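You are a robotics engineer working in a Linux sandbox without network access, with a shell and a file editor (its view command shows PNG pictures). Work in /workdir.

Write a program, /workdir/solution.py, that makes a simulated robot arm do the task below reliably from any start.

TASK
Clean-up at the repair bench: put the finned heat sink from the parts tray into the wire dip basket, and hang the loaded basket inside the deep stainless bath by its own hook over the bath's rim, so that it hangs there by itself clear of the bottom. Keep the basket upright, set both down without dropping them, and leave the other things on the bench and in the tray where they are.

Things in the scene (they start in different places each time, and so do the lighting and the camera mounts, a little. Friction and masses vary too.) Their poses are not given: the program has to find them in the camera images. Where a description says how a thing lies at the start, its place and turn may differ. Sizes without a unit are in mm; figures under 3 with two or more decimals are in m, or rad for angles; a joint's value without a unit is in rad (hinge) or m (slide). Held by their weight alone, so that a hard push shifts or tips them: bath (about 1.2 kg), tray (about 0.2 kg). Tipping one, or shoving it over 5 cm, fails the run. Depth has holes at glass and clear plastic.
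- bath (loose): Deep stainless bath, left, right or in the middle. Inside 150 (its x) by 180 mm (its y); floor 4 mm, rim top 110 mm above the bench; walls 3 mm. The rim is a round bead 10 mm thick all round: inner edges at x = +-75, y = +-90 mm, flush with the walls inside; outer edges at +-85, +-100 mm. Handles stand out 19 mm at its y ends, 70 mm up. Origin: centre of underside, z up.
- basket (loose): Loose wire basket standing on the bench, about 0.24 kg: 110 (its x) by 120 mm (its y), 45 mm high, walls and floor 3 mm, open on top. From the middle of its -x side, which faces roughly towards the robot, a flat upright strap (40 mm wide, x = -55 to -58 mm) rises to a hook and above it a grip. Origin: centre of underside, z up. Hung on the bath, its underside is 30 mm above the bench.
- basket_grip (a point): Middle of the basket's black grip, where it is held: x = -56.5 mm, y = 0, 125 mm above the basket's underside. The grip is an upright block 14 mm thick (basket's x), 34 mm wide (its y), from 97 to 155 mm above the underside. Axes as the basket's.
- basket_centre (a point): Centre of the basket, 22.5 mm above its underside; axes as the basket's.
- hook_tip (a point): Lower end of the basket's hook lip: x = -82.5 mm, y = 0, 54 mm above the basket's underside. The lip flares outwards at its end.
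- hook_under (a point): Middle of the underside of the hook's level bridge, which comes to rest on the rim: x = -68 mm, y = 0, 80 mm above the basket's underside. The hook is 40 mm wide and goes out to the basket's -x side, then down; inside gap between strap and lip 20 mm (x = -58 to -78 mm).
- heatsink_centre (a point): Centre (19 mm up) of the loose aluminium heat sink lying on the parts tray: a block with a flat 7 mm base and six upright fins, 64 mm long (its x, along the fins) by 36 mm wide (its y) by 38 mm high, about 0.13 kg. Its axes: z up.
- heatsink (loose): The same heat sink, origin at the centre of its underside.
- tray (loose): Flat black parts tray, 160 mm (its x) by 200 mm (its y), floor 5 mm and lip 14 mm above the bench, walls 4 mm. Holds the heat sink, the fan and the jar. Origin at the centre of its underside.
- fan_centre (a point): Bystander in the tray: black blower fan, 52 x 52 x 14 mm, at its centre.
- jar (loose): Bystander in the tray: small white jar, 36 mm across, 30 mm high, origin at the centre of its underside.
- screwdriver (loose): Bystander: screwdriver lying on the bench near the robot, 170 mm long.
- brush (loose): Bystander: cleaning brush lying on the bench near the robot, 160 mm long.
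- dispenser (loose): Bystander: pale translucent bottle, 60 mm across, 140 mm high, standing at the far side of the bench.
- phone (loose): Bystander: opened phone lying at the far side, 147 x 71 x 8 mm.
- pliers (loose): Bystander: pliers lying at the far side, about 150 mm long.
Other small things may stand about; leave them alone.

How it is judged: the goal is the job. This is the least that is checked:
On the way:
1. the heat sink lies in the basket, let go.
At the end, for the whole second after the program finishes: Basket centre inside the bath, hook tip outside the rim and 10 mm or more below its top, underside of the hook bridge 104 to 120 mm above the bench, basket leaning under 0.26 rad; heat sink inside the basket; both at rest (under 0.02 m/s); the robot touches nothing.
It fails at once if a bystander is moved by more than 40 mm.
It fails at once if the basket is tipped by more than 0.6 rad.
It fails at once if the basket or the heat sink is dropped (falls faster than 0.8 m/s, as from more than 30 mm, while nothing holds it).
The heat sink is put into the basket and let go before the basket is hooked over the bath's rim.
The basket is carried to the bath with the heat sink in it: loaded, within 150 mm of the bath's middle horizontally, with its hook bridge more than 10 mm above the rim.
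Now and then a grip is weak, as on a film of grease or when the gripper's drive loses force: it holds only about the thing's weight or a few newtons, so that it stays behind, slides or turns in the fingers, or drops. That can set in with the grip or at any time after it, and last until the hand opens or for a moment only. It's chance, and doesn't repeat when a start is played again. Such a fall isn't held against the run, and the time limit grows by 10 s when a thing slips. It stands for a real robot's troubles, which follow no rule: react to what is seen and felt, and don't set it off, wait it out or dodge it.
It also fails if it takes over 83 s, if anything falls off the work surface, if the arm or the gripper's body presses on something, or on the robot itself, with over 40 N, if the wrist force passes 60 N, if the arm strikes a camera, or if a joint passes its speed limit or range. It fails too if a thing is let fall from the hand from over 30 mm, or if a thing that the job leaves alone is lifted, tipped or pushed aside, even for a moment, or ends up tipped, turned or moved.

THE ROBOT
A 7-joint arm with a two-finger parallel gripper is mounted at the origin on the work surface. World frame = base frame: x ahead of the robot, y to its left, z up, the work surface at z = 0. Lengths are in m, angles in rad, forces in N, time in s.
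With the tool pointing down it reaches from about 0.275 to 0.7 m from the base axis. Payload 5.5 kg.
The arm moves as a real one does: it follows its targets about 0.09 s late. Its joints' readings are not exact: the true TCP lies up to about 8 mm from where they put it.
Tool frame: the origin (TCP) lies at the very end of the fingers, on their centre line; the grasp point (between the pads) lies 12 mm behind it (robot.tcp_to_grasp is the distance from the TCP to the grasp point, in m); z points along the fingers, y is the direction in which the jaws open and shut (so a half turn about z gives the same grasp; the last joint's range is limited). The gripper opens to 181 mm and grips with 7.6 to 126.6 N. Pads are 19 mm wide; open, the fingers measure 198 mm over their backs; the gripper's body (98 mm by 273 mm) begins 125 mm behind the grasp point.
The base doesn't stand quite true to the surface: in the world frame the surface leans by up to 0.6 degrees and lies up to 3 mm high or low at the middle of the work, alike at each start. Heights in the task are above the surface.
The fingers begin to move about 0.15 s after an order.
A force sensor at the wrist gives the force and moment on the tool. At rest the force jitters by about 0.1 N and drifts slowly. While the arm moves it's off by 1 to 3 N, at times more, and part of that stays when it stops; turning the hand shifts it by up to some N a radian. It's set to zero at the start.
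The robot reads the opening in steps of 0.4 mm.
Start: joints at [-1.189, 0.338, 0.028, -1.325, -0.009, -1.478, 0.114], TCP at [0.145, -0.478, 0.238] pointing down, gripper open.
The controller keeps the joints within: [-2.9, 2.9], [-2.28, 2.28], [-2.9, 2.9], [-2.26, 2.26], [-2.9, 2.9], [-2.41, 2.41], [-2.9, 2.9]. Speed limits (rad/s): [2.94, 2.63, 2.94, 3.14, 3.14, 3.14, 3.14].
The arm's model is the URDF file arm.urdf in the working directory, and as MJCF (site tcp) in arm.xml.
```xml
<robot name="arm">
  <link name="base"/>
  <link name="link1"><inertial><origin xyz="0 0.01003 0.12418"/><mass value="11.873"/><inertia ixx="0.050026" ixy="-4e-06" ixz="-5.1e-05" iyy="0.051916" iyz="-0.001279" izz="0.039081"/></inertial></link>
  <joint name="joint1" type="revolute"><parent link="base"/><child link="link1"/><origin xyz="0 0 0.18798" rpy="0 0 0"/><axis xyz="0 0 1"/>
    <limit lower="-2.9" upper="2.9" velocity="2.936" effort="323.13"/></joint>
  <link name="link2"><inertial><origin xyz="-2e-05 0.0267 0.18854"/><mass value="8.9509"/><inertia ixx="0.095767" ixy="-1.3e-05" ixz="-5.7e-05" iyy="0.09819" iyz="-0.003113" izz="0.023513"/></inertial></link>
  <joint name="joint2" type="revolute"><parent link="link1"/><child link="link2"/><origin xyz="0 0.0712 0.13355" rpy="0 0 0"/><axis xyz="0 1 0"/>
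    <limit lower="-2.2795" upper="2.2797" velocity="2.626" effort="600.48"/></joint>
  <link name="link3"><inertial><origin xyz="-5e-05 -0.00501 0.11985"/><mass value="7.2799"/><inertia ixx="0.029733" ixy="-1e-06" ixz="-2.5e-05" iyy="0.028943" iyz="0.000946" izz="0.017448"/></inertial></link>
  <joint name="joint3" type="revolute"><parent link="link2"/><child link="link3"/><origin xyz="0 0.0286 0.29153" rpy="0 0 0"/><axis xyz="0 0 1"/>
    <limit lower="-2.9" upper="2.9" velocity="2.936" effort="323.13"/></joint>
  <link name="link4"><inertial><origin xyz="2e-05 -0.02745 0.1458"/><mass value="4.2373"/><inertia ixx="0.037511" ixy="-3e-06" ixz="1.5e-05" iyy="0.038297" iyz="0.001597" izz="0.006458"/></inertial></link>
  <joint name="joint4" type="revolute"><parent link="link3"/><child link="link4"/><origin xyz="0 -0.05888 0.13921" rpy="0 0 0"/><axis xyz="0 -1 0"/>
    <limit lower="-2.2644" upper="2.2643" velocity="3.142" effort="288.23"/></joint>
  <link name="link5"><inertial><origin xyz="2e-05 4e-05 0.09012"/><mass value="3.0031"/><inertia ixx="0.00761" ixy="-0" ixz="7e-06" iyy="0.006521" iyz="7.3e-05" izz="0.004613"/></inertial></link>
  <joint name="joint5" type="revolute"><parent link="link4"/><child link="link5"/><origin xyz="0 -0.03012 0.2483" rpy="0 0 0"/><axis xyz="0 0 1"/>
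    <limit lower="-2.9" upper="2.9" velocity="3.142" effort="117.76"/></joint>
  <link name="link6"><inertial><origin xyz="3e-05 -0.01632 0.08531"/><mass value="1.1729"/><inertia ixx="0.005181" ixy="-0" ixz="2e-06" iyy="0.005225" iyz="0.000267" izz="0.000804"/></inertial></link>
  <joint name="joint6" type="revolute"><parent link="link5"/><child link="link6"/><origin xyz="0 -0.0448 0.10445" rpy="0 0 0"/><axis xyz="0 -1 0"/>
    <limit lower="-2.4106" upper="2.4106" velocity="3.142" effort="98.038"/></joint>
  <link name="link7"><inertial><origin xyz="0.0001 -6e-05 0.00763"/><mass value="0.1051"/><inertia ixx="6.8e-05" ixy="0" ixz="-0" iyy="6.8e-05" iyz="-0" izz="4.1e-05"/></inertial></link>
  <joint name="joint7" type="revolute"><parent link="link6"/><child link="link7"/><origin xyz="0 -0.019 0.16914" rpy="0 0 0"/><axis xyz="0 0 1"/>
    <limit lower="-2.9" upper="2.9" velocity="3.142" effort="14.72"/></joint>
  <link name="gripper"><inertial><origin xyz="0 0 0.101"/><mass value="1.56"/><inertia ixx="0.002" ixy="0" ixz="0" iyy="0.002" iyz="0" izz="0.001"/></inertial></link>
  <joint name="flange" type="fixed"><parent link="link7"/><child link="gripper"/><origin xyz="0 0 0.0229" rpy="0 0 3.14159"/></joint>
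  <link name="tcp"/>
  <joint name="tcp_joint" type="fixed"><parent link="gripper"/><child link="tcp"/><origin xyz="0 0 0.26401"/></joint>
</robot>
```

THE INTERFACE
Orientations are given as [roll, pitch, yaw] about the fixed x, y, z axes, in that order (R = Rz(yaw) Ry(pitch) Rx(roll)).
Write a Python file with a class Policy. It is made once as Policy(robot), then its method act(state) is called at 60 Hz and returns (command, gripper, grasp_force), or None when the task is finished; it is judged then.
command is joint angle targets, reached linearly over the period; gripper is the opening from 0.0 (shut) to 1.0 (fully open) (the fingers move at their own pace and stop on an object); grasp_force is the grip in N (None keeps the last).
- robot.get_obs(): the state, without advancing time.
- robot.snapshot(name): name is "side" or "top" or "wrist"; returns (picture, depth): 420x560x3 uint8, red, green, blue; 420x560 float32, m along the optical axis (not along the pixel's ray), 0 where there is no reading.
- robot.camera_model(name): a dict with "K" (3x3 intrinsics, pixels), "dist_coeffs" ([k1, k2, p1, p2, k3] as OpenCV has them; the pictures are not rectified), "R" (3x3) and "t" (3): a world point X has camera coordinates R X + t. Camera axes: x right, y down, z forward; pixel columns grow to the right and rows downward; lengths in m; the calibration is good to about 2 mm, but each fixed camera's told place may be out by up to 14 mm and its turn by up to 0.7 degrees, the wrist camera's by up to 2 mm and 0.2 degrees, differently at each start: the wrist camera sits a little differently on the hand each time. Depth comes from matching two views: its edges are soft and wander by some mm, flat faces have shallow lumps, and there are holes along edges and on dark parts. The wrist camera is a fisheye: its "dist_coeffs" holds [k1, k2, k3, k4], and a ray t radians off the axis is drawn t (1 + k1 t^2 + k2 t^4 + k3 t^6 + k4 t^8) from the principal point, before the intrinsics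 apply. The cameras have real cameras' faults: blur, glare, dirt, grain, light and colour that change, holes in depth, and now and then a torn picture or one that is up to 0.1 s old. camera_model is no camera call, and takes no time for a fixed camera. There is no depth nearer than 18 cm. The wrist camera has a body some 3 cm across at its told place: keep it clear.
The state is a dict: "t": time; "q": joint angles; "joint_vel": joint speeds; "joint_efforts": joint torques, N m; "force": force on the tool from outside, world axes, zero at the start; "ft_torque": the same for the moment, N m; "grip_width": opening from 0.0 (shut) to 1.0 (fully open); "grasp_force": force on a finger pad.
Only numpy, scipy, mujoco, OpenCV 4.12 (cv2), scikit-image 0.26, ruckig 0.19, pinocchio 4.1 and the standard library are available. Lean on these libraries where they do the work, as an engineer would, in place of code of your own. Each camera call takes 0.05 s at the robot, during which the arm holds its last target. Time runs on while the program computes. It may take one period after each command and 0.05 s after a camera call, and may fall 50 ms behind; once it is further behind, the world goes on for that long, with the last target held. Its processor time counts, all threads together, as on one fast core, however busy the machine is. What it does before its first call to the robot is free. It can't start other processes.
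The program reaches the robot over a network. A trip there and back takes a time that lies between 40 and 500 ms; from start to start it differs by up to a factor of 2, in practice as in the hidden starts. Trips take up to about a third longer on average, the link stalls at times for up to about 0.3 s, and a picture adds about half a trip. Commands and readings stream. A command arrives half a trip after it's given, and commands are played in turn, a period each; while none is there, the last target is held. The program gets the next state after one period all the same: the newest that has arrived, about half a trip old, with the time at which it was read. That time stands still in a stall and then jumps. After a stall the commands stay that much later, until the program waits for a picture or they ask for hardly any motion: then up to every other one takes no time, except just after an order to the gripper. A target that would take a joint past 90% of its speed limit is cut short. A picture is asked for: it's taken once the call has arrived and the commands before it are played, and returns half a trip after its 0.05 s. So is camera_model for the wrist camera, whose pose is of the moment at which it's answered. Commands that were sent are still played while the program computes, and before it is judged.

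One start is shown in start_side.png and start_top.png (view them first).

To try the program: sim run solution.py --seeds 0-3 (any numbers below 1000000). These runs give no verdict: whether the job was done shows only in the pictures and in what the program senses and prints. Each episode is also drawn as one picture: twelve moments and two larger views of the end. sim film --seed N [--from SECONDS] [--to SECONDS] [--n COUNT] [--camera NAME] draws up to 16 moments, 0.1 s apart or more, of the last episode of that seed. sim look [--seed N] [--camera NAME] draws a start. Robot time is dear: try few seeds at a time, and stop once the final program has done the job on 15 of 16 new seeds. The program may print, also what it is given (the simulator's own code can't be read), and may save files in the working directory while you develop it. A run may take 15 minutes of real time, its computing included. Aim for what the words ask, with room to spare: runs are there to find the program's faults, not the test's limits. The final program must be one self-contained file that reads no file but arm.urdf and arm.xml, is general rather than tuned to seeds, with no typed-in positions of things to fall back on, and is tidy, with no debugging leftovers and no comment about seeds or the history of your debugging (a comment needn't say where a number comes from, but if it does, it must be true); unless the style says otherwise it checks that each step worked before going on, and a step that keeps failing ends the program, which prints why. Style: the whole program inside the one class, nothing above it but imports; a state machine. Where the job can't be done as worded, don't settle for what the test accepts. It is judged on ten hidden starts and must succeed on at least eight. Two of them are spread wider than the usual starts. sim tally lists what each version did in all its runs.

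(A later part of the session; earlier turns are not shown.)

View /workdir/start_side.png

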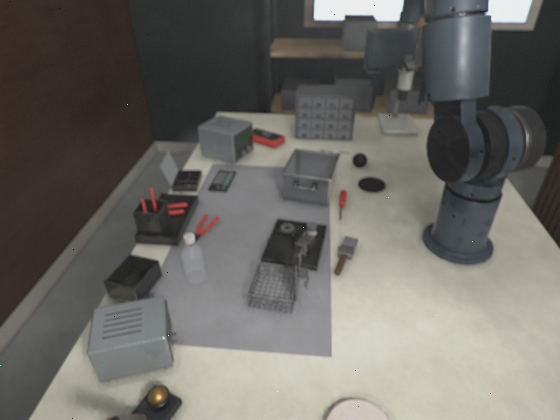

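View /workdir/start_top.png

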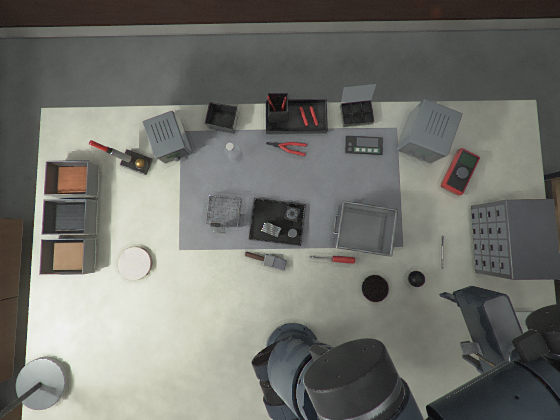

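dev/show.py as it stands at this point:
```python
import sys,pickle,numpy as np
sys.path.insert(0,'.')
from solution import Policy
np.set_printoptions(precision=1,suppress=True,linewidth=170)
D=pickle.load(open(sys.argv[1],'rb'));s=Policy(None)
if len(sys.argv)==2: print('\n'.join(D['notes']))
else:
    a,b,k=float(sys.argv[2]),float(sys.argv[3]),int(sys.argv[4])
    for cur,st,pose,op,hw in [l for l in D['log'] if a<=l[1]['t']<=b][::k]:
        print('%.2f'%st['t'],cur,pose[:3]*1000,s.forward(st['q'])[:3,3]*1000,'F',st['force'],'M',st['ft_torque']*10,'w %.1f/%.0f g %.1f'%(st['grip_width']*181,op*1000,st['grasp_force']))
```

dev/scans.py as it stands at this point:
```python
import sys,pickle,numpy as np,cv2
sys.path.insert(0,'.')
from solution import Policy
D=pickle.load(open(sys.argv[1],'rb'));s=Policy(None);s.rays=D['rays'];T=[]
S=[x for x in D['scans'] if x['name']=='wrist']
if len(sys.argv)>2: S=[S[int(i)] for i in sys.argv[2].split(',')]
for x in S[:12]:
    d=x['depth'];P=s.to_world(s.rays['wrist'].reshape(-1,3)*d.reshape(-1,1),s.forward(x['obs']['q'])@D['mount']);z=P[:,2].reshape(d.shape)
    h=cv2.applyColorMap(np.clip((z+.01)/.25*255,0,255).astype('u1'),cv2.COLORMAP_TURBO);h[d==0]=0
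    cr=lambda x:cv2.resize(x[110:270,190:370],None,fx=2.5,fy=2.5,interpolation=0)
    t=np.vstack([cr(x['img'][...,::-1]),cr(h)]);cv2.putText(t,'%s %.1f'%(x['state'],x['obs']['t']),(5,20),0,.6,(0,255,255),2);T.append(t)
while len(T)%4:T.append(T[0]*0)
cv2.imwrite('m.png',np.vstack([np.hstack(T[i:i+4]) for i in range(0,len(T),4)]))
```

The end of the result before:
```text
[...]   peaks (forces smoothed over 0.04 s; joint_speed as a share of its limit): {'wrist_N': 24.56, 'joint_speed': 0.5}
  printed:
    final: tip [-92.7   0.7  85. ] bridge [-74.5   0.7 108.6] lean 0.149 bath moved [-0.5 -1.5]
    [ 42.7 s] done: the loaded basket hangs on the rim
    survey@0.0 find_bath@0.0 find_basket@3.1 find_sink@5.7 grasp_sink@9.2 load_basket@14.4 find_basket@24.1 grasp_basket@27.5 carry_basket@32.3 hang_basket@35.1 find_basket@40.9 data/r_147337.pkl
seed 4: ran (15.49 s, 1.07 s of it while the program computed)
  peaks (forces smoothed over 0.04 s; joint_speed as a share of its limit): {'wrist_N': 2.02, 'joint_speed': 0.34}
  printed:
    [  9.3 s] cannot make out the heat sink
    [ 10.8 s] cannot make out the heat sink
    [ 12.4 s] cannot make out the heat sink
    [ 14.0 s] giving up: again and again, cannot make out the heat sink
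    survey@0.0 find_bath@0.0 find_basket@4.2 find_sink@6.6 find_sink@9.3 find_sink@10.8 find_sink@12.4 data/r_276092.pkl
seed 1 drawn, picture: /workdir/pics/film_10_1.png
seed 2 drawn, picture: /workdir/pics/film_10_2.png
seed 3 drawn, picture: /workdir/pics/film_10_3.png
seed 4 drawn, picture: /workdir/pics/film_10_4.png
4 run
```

```bash
cd /workdir; python dev/show.py data/r_276092.pkl; python dev/show.py data/r_086478.pkl; python dev/show.py data/r_086478.pkl 23.8 25.2 4;  python dev/show.py data/r_086478.pkl 39.5 43.5 5; python dev/scans.py data/r_276092.pkl 2,3,4,5
```

View /workdir/m.png

```text
0.0 search 3 0.737 [0.519 0.256] -0.171
0.0 search 5 0.83 [0.535 0.   ] 0.058
0.0 search 2 0.604 [0.707 0.568] -0.771
4.2 search 3 0.982 [0.523 0.252] -0.171
4.2 cover bath 1.0 [523.629 250.361  -3.647] -0.19 0.008
6.6 search 5 0.86 [ 0.539 -0.004] 0.058
6.6 cover basket 0.875 [537.72   -3.574  -3.878] 0.069 0.009
6.6 search 2 0.0 [-0.048 -0.048] -1.571
6.6 search 2 0.0 [-0.048 -0.048] -0.785
9.3 search 2 0.703 [0.703 0.568] -0.171
9.3 search 2 0.366 [0.731 0.624] -0.285
10.8 search 2 0.768 [0.706 0.568] -0.171
10.8 search 2 0.354 [0.662 0.748] -0.685
12.4 search 2 0.778 [0.528 0.799] -1.571
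12.4 search 2 0.335 [0.68  0.747] -0.785
14.0 search 2 0.672 [0.707 0.567] -0.671
14.0 search 2 0.347 [0.663 0.747] -0.785
0.0 search 3 0.788 [0.435 0.1  ] 0.229
0.0 search 5 0.787 [ 0.615 -0.3  ] -0.242
0.0 search 2 0.992 [0.447 0.44 ] 0.429
3.5 search 3 0.979 [0.439 0.08 ] 0.229
3.5 cover bath 1.0 [439.198  81.496  -5.677] 0.195 0.007
6.3 search 5 0.834 [ 0.619 -0.316] -0.242
6.3 cover basket 0.75 [ 617.587 -317.181   -5.373] -0.214 0.009
6.3 search 2 0.0 [-0.048 -0.048] -1.571
6.3 search 2 0.0 [-0.048 -0.048] -0.785
9.9 search 2 0.756 [0.455 0.412] 0.429
13.7 lower 0.06 False 0.0
22.1 lower 0.08 False 0.0
24.5 lower 0.008 True 2.964
28.8 search 5 0.693 [ 0.622 -0.317] -0.242
28.8 cover basket 0.938 [ 619.759 -316.458   -4.829] -0.206 0.007
28.8 search 2 0.777 [0.008 0.   ] -0.071
32.0 lower 0.06 False 0.0
33.7 cover basket 0.771 [ 620.906 -317.028   10.352] -0.196 0.009
33.7 inhand -0.00024315618282190997 grip [  0.617  -2.144 -17.179] hook [ 0.596  9.706 27.73 ] 0.009
37.2 cover basket 0.771 [439.355  80.135 139.156] 0.184 0.016
37.2 inhand 0.00038792525942082934 grip [  0.419  -3.046 -17.154] hook [ 0.287  9.099 27.676] 0.016
37.2 search 2 0.959 [0.004 0.   ] -0.071
37.2 cover bath 0.438 [441.622  81.838  -5.555] 0.194 0.004
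40.3 lower 0.03 False 0.0
41.5 lower 0.008 True 5.086
44.7 cover bath 0.896 [442.092  81.058  -4.982] 0.192 0.004
44.7 cover basket 0.854 [423.067  77.766  15.637] 0.184 0.151
44.7 search 2 0.76 [0.008 0.   ] 0.029
23.81 load_basket [ 624.5 -318.7   17.7] [ 624.6 -318.5   20.1] F [ 2.3  4.7 -1.1] M [ 0.2 -0.   0.9] w 36.1/0 g 9.0
23.90 load_basket [ 624.5 -318.7   17.2] [ 624.6 -318.5   19.4] F [ 2.3  4.8 -1.1] M [0.2 0.  0.9] w 36.1/0 g 9.0
23.98 load_basket [ 624.5 -318.7   16.7] [ 624.6 -318.5   18.8] F [ 2.6  5.2 -1.2] M [0.2 0.  0.9] w 36.1/0 g 9.0
24.03 load_basket [ 624.5 -318.7   16.1] [ 624.6 -318.5   18.3] F [ 2.6  5.1 -1.3] M [ 0.2 -0.   0.9] w 36.1/0 g 9.0
24.10 load_basket [ 624.5 -318.7   15.6] [ 624.6 -318.5   17.8] F [ 1.8  4.7 -1.2] M [0.2 0.1 0.8] w 36.1/0 g 9.0
24.18 load_basket [ 624.5 -318.7   15.1] [ 624.6 -318.5   17.2] F [ 2.   5.  -0.6] M [ 0.2 -0.   0.9] w 36.1/0 g 9.0
24.24 load_basket [ 624.5 -318.7   14.5] [ 624.6 -318.5   16.7] F [ 2.1  4.8 -1. ] M [ 0.2 -0.   1. ] w 36.1/0 g 9.0
24.30 load_basket [ 624.5 -318.7   14.4] [ 624.6 -318.5   16.4] F [0.4 3.9 9.1] M [-1.7  4.4  1.1] w 36.1/0 g 9.0
24.36 load_basket [ 624.5 -318.7   14.9] [ 624.7 -318.6   16.3] F [-1.   6.  14.3] M [3.8 7.8 1. ] w 36.1/0 g 9.0
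24.44 load_basket [ 624.5 -318.7   16.1] [ 624.9 -318.6   16.2] F [-1.2  6.5 17. ] M [4.5 8.6 1.3] w 36.1/0 g 9.0
24.49 load_basket [ 624.5 -318.7   16.5] [ 625.  -318.7   16. ] F [-0.8  6.9 17.4] M [5.1 8.3 1.3] w 36.1/0 g 9.0
24.57 load_basket [ 624.5 -318.7   16.5] [ 625.1 -318.7   15.9] F [-0.5  6.5 17.4] M [4.9 6.4 1.4] w 36.1/38 g 9.0
24.62 load_basket [ 624.5 -318.7   16.5] [ 625.1 -318.7   15.9] F [-0.6  6.9 17.2] M [4.9 6.3 1.4] w 36.1/43 g 9.0
24.71 load_basket [ 624.5 -318.7   16.5] [ 625.1 -318.7   15.9] F [-0.5  6.6 17.1] M [4.9 6.4 1.4] w 36.1/48 g 9.0
24.77 load_basket [ 624.5 -318.7   16.5] [ 625.1 -318.7   15.9] F [-0.4  6.6 17.4] M [4.9 6.4 1.5] w 36.1/52 g 9.0
24.83 load_basket [ 624.5 -318.7   16.5] [ 625.1 -318.7   15.9] F [-0.5  6.8 17.3] M [4.9 6.4 1.4] w 36.1/52 g 9.0
24.89 load_basket [ 624.5 -318.7   16.5] [ 625.  -318.6   15.7] F [ 1.1  5.9 -1.5] M [1.2 1.  1. ] w 36.9/52 g 0.0
24.98 load_basket [ 624.5 -318.7   16.5] [ 625.  -318.7   15.8] F [2.3 4.8 0.3] M [-0.1 -0.2  0.9] w 41.7/52 g 0.0
25.02 load_basket [ 624.5 -318.7   16.5] [ 625.  -318.6   15.8] F [2.5 5.1 0.2] M [ 0.3 -0.2  1. ] w 44.3/52 g 0.0
25.08 load_basket [ 624.5 -318.7   16.5] [ 625.  -318.7   15.8] F [2.7 5.3 0.4] M [ 0.2 -0.   0.9] w 48.8/52 g 0.0
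25.18 find_basket [ 624.5 -318.7   16.8] [ 625.  -318.7   15.8] F [2.6 5.3 0.2] M [ 0.3 -0.   0.9] w 51.4/52 g 0.0
39.51 hang_basket [372.4  68.5 149.5] [372.5  68.4 157.4] F [-0.2 -0.6 -3.2] M [-1.3  1.5 -0.1] w 13.8/0 g 15.0
39.58 hang_basket [372.4  68.5 147. ] [372.5  68.4 155.4] F [-0.4 -0.1 -3.6] M [-0.3  2.   0. ] w 13.8/0 g 15.0
39.67 hang_basket [372.4  68.5 144.5] [372.5  68.4 152.4] F [-0.5 -0.1 -3.2] M [-0.8  1.9 -0.1] w 13.8/0 g 15.0
39.76 hang_basket [372.4  68.5 142. ] [372.5  68.4 149.9] F [-0.4  0.1 -2.9] M [-0.7  1.9 -0.1] w 13.8/0 g 15.0
39.83 hang_basket [372.4  68.5 139.6] [372.5  68.4 147.7] F [-0.9  0.  -3.6] M [-0.6  1.9 -0.1] w 13.8/0 g 15.0
39.85 hang_basket [372.4  68.5 138.1] [372.5  68.4 147.1] F [-0.9 -0.3 -3.5] M [-0.6  1.9 -0.2] w 13.8/0 g 15.0
40.02 hang_basket [372.4  68.5 137.4] [372.4  68.4 142.2] F [-0.1 -0.4 -4.6] M [-0.4  1.4  0. ] w 13.8/0 g 15.0
40.09 hang_basket [372.4  68.5 137.4] [372.   68.2 141. ] F [-1.  -0.7 -3.8] M [-0.9  2.9 -0.1] w 13.8/0 g 15.0
40.18 hang_basket [372.4  68.5 137.4] [372.8  68.5 139.8] F [-0.   0.1 -3.7] M [-0.4  1.3 -0.1] w 13.8/0 g 15.0
40.23 hang_basket [372.4  68.5 137.4] [372.7  68.5 138.9] F [-0.4  0.6 -3.1] M [-0.4  1.7 -0.1] w 13.8/0 g 15.0
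40.34 hang_basket [372.4  68.5 137.3] [372.3  68.3 137.4] F [-0.5 -0.2 -3.7] M [-0.6  2.2 -0. ] w 13.8/0 g 15.0
40.42 hang_basket [372.4  68.5 137.1] [372.3  68.3 137.3] F [-0.4 -0.1 -3.4] M [-0.5  1.8 -0.1] w 13.8/0 g 15.0
40.51 hang_basket [372.4  68.5 136.6] [372.3  68.3 137.3] F [-0.5  0.  -3.4] M [-0.5  1.9 -0.1] w 13.8/0 g 15.0
40.59 hang_basket [372.4  68.5 135.9] [372.4  68.4 137.3] F [-0.7 -0.1 -3.5] M [-0.6  2.  -0.1] w 13.8/0 g 15.0
40.67 hang_basket [372.4  68.5 135.2] [372.7  68.5 137.3] F [-0.7 -0.2 -3.5] M [-0.6  2.1 -0. ] w 13.8/0 g 15.0
40.75 hang_basket [372.4  68.5 134.6] [373.1  68.6 137.2] F [-0.3 -0.  -3.3] M [-0.3  1.1 -0.1] w 13.8/0 g 15.0
40.83 hang_basket [372.4  68.5 133.9] [372.7  68.5 136.5] F [-0.1  0.1 -3.2] M [-0.6  1.9 -0.1] w 13.8/0 g 15.0
40.92 hang_basket [372.4  68.5 133.2] [372.4  68.4 135.5] F [-0.3  0.  -3. ] M [-0.7  2.1 -0. ] w 13.8/0 g 15.0
41.02 hang_basket [372.4  68.5 132.6] [372.4  68.4 134.7] F [-0.4  0.1 -3.2] M [-0.6  2.   0. ] w 13.8/0 g 15.0
41.09 hang_basket [372.4  68.5 131.9] [372.5  68.4 134.1] F [ 0.1  0.1 -3.4] M [-0.6  1.8 -0. ] w 13.8/0 g 15.0
41.17 hang_basket [372.4  68.5 131.2] [372.5  68.4 133.5] F [-0.2  0.1  2.1] M [ 0.8  2.2 -0. ] w 13.8/0 g 15.0
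41.27 hang_basket [372.4  68.5 131.3] [372.8  68.5 133.2] F [-2.7 -0.  18.7] M [-1.  10.7 -0.2] w 14.1/0 g 15.1
41.34 hang_basket [372.4  68.5 132.7] [373.1  68.6 133. ] F [-3.3 -0.1 29.1] M [-1.5 14.2 -0.2] w 14.1/0 g 15.2
41.42 hang_basket [372.4  68.5 133.5] [373.5  68.7 132.8] F [-2.8 -0.4 33. ] M [-2.5 11.2 -0.2] w 14.5/0 g 15.2
41.51 hang_basket [372.4  68.5 133.5] [373.8  68.8 132.6] F [-2.5 -0.5 34.9] M [-3.  10.3 -0.2] w 14.9/18 g 15.3
41.57 hang_basket [372.4  68.5 133.5] [373.8  68.8 132.6] F [-2.5 -0.4 35.3] M [-3.1 10.3 -0.1] w 14.9/24 g 15.3
41.67 hang_basket [372.4  68.5 133.5] [373.8  68.8 132.6] F [-2.5 -0.3 35. ] M [-3.  10.3 -0.2] w 14.9/30 g 15.3
41.76 hang_basket [372.4  68.5 133.5] [373.8  68.8 132.6] F [-2.5 -0.7 35.1] M [-3.  10.3 -0.2] w 14.9/36 g 15.3
41.84 hang_basket [372.4  68.5 133.5] [373.7  68.8 132.5] F [-0.1 -0.  -1.4] M [ 0.2 -1.6 -0.1] w 17.5/42 g 0.5
41.92 hang_basket [372.4  68.5 133.5] [373.7  68.8 132.5] F [ 0.5 -0.2 -0.8] M [ 0.2 -2.4 -0.1] w 22.7/48 g 0.5
42.01 hang_basket [372.4  68.5 133.5] [372.9  68.5 132.5] F [ 0.5  0.2 -0.7] M [ 0.3 -2.2 -0.1] w 28.3/53 g 0.5
42.10 hang_basket [372.4  68.5 133.5] [372.3  68.3 132.5] F [ 0.2 -0.1 -0.5] M [ 0.2 -1.8 -0. ] w 33.9/59 g 0.5
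42.17 hang_basket [372.4  68.5 133.5] [372.   68.2 132.5] F [ 0.8 -0.1 -0.7] M [ 0.4 -2.3 -0. ] w 39.1/65 g 0.6
42.26 hang_basket [372.4  68.5 133.5] [371.8  68.2 132.5] F [ 0.8  0.1 -0.6] M [ 0.3 -2.4 -0.1] w 44.7/71 g 0.6
42.34 hang_basket [372.4  68.5 133.5] [371.6  68.1 132.5] F [ 0.8 -0.  -0.6] M [ 0.3 -2.4 -0.1] w 50.6/77 g 0.6
42.42 hang_basket [372.4  68.5 133.5] [371.3  68.  132.5] F [-0.4 -0.   0.3] M [-0.2  0.3 -0. ] w 56.6/80 g 0.0
42.51 hang_basket [372.4  68.5 133.5] [371.3  68.  132.5] F [-0.3 -0.   0.4] M [-0.2  0.2 -0.1] w 62.2/80 g 0.0
42.60 hang_basket [372.4  68.5 133.5] [371.3  68.  132.5] F [-0.6 -0.1  0.1] M [-0.2  0.1 -0.1] w 68.9/80 g 0.0
42.66 hang_basket [372.4  68.5 133.5] [371.3  68.  132.5] F [-0.5  0.   0.3] M [-0.2  0.2 -0.1] w 72.6/80 g 0.0
42.76 find_basket [372.4  68.5 133.6] [371.3  68.  132.5] F [-0.4 -0.4  0.4] M [-0.2  0.1 -0.1] w 78.6/80 g 0.0
42.84 find_basket [372.4  68.5 135.9] [371.2  68.  132.5] F [-0.4 -0.1  0.3] M [-0.2  0.2 -0.1] w 79.7/80 g 0.0
42.93 find_basket [372.4  68.5 143.1] [371.2  68.  132.5] F [-0.6 -0.3  0. ] M [-0.2  0.1 -0.1] w 80.1/80 g 0.0
43.01 find_basket [372.4  68.5 155.1] [371.   68.3 132.5] F [-0.6 -0.3 -0.1] M [-0.1  0.1 -0.1] w 80.1/80 g 0.0
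43.08 find_basket [372.4  68.5 168.7] [370.9  68.2 133.3] F [-0.4 -0.6 -0.8] M [-0.2  0.1 -0. ] w 80.1/80 g 0.0
43.18 find_basket [372.4  68.5 180.6] [370.4  68.1 139.2] F [-0.4  0.2 -1. ] M [-0.1  0.2 -0. ] w 80.1/80 g 0.0
43.26 find_basket [372.4  68.5 187.7] [370.6  68.2 148.6] F [-0.5 -0.3 -1.4] M [-0.1  0.1 -0.1] w 80.1/80 g 0.0
43.34 find_basket [372.4  68.5 189.9] [371.5  68.4 162.4] F [-1.4 -0.2  0.2] M [-0.2  0.1 -0.1] w 80.1/80 g 0.0
43.43 find_basket [372.4  68.6 190. ] [372.6  68.8 177.4] F [-1.  -0.7  1.4] M [-0.2  0.2 -0.1] w 80.1/80 g 0.0
```

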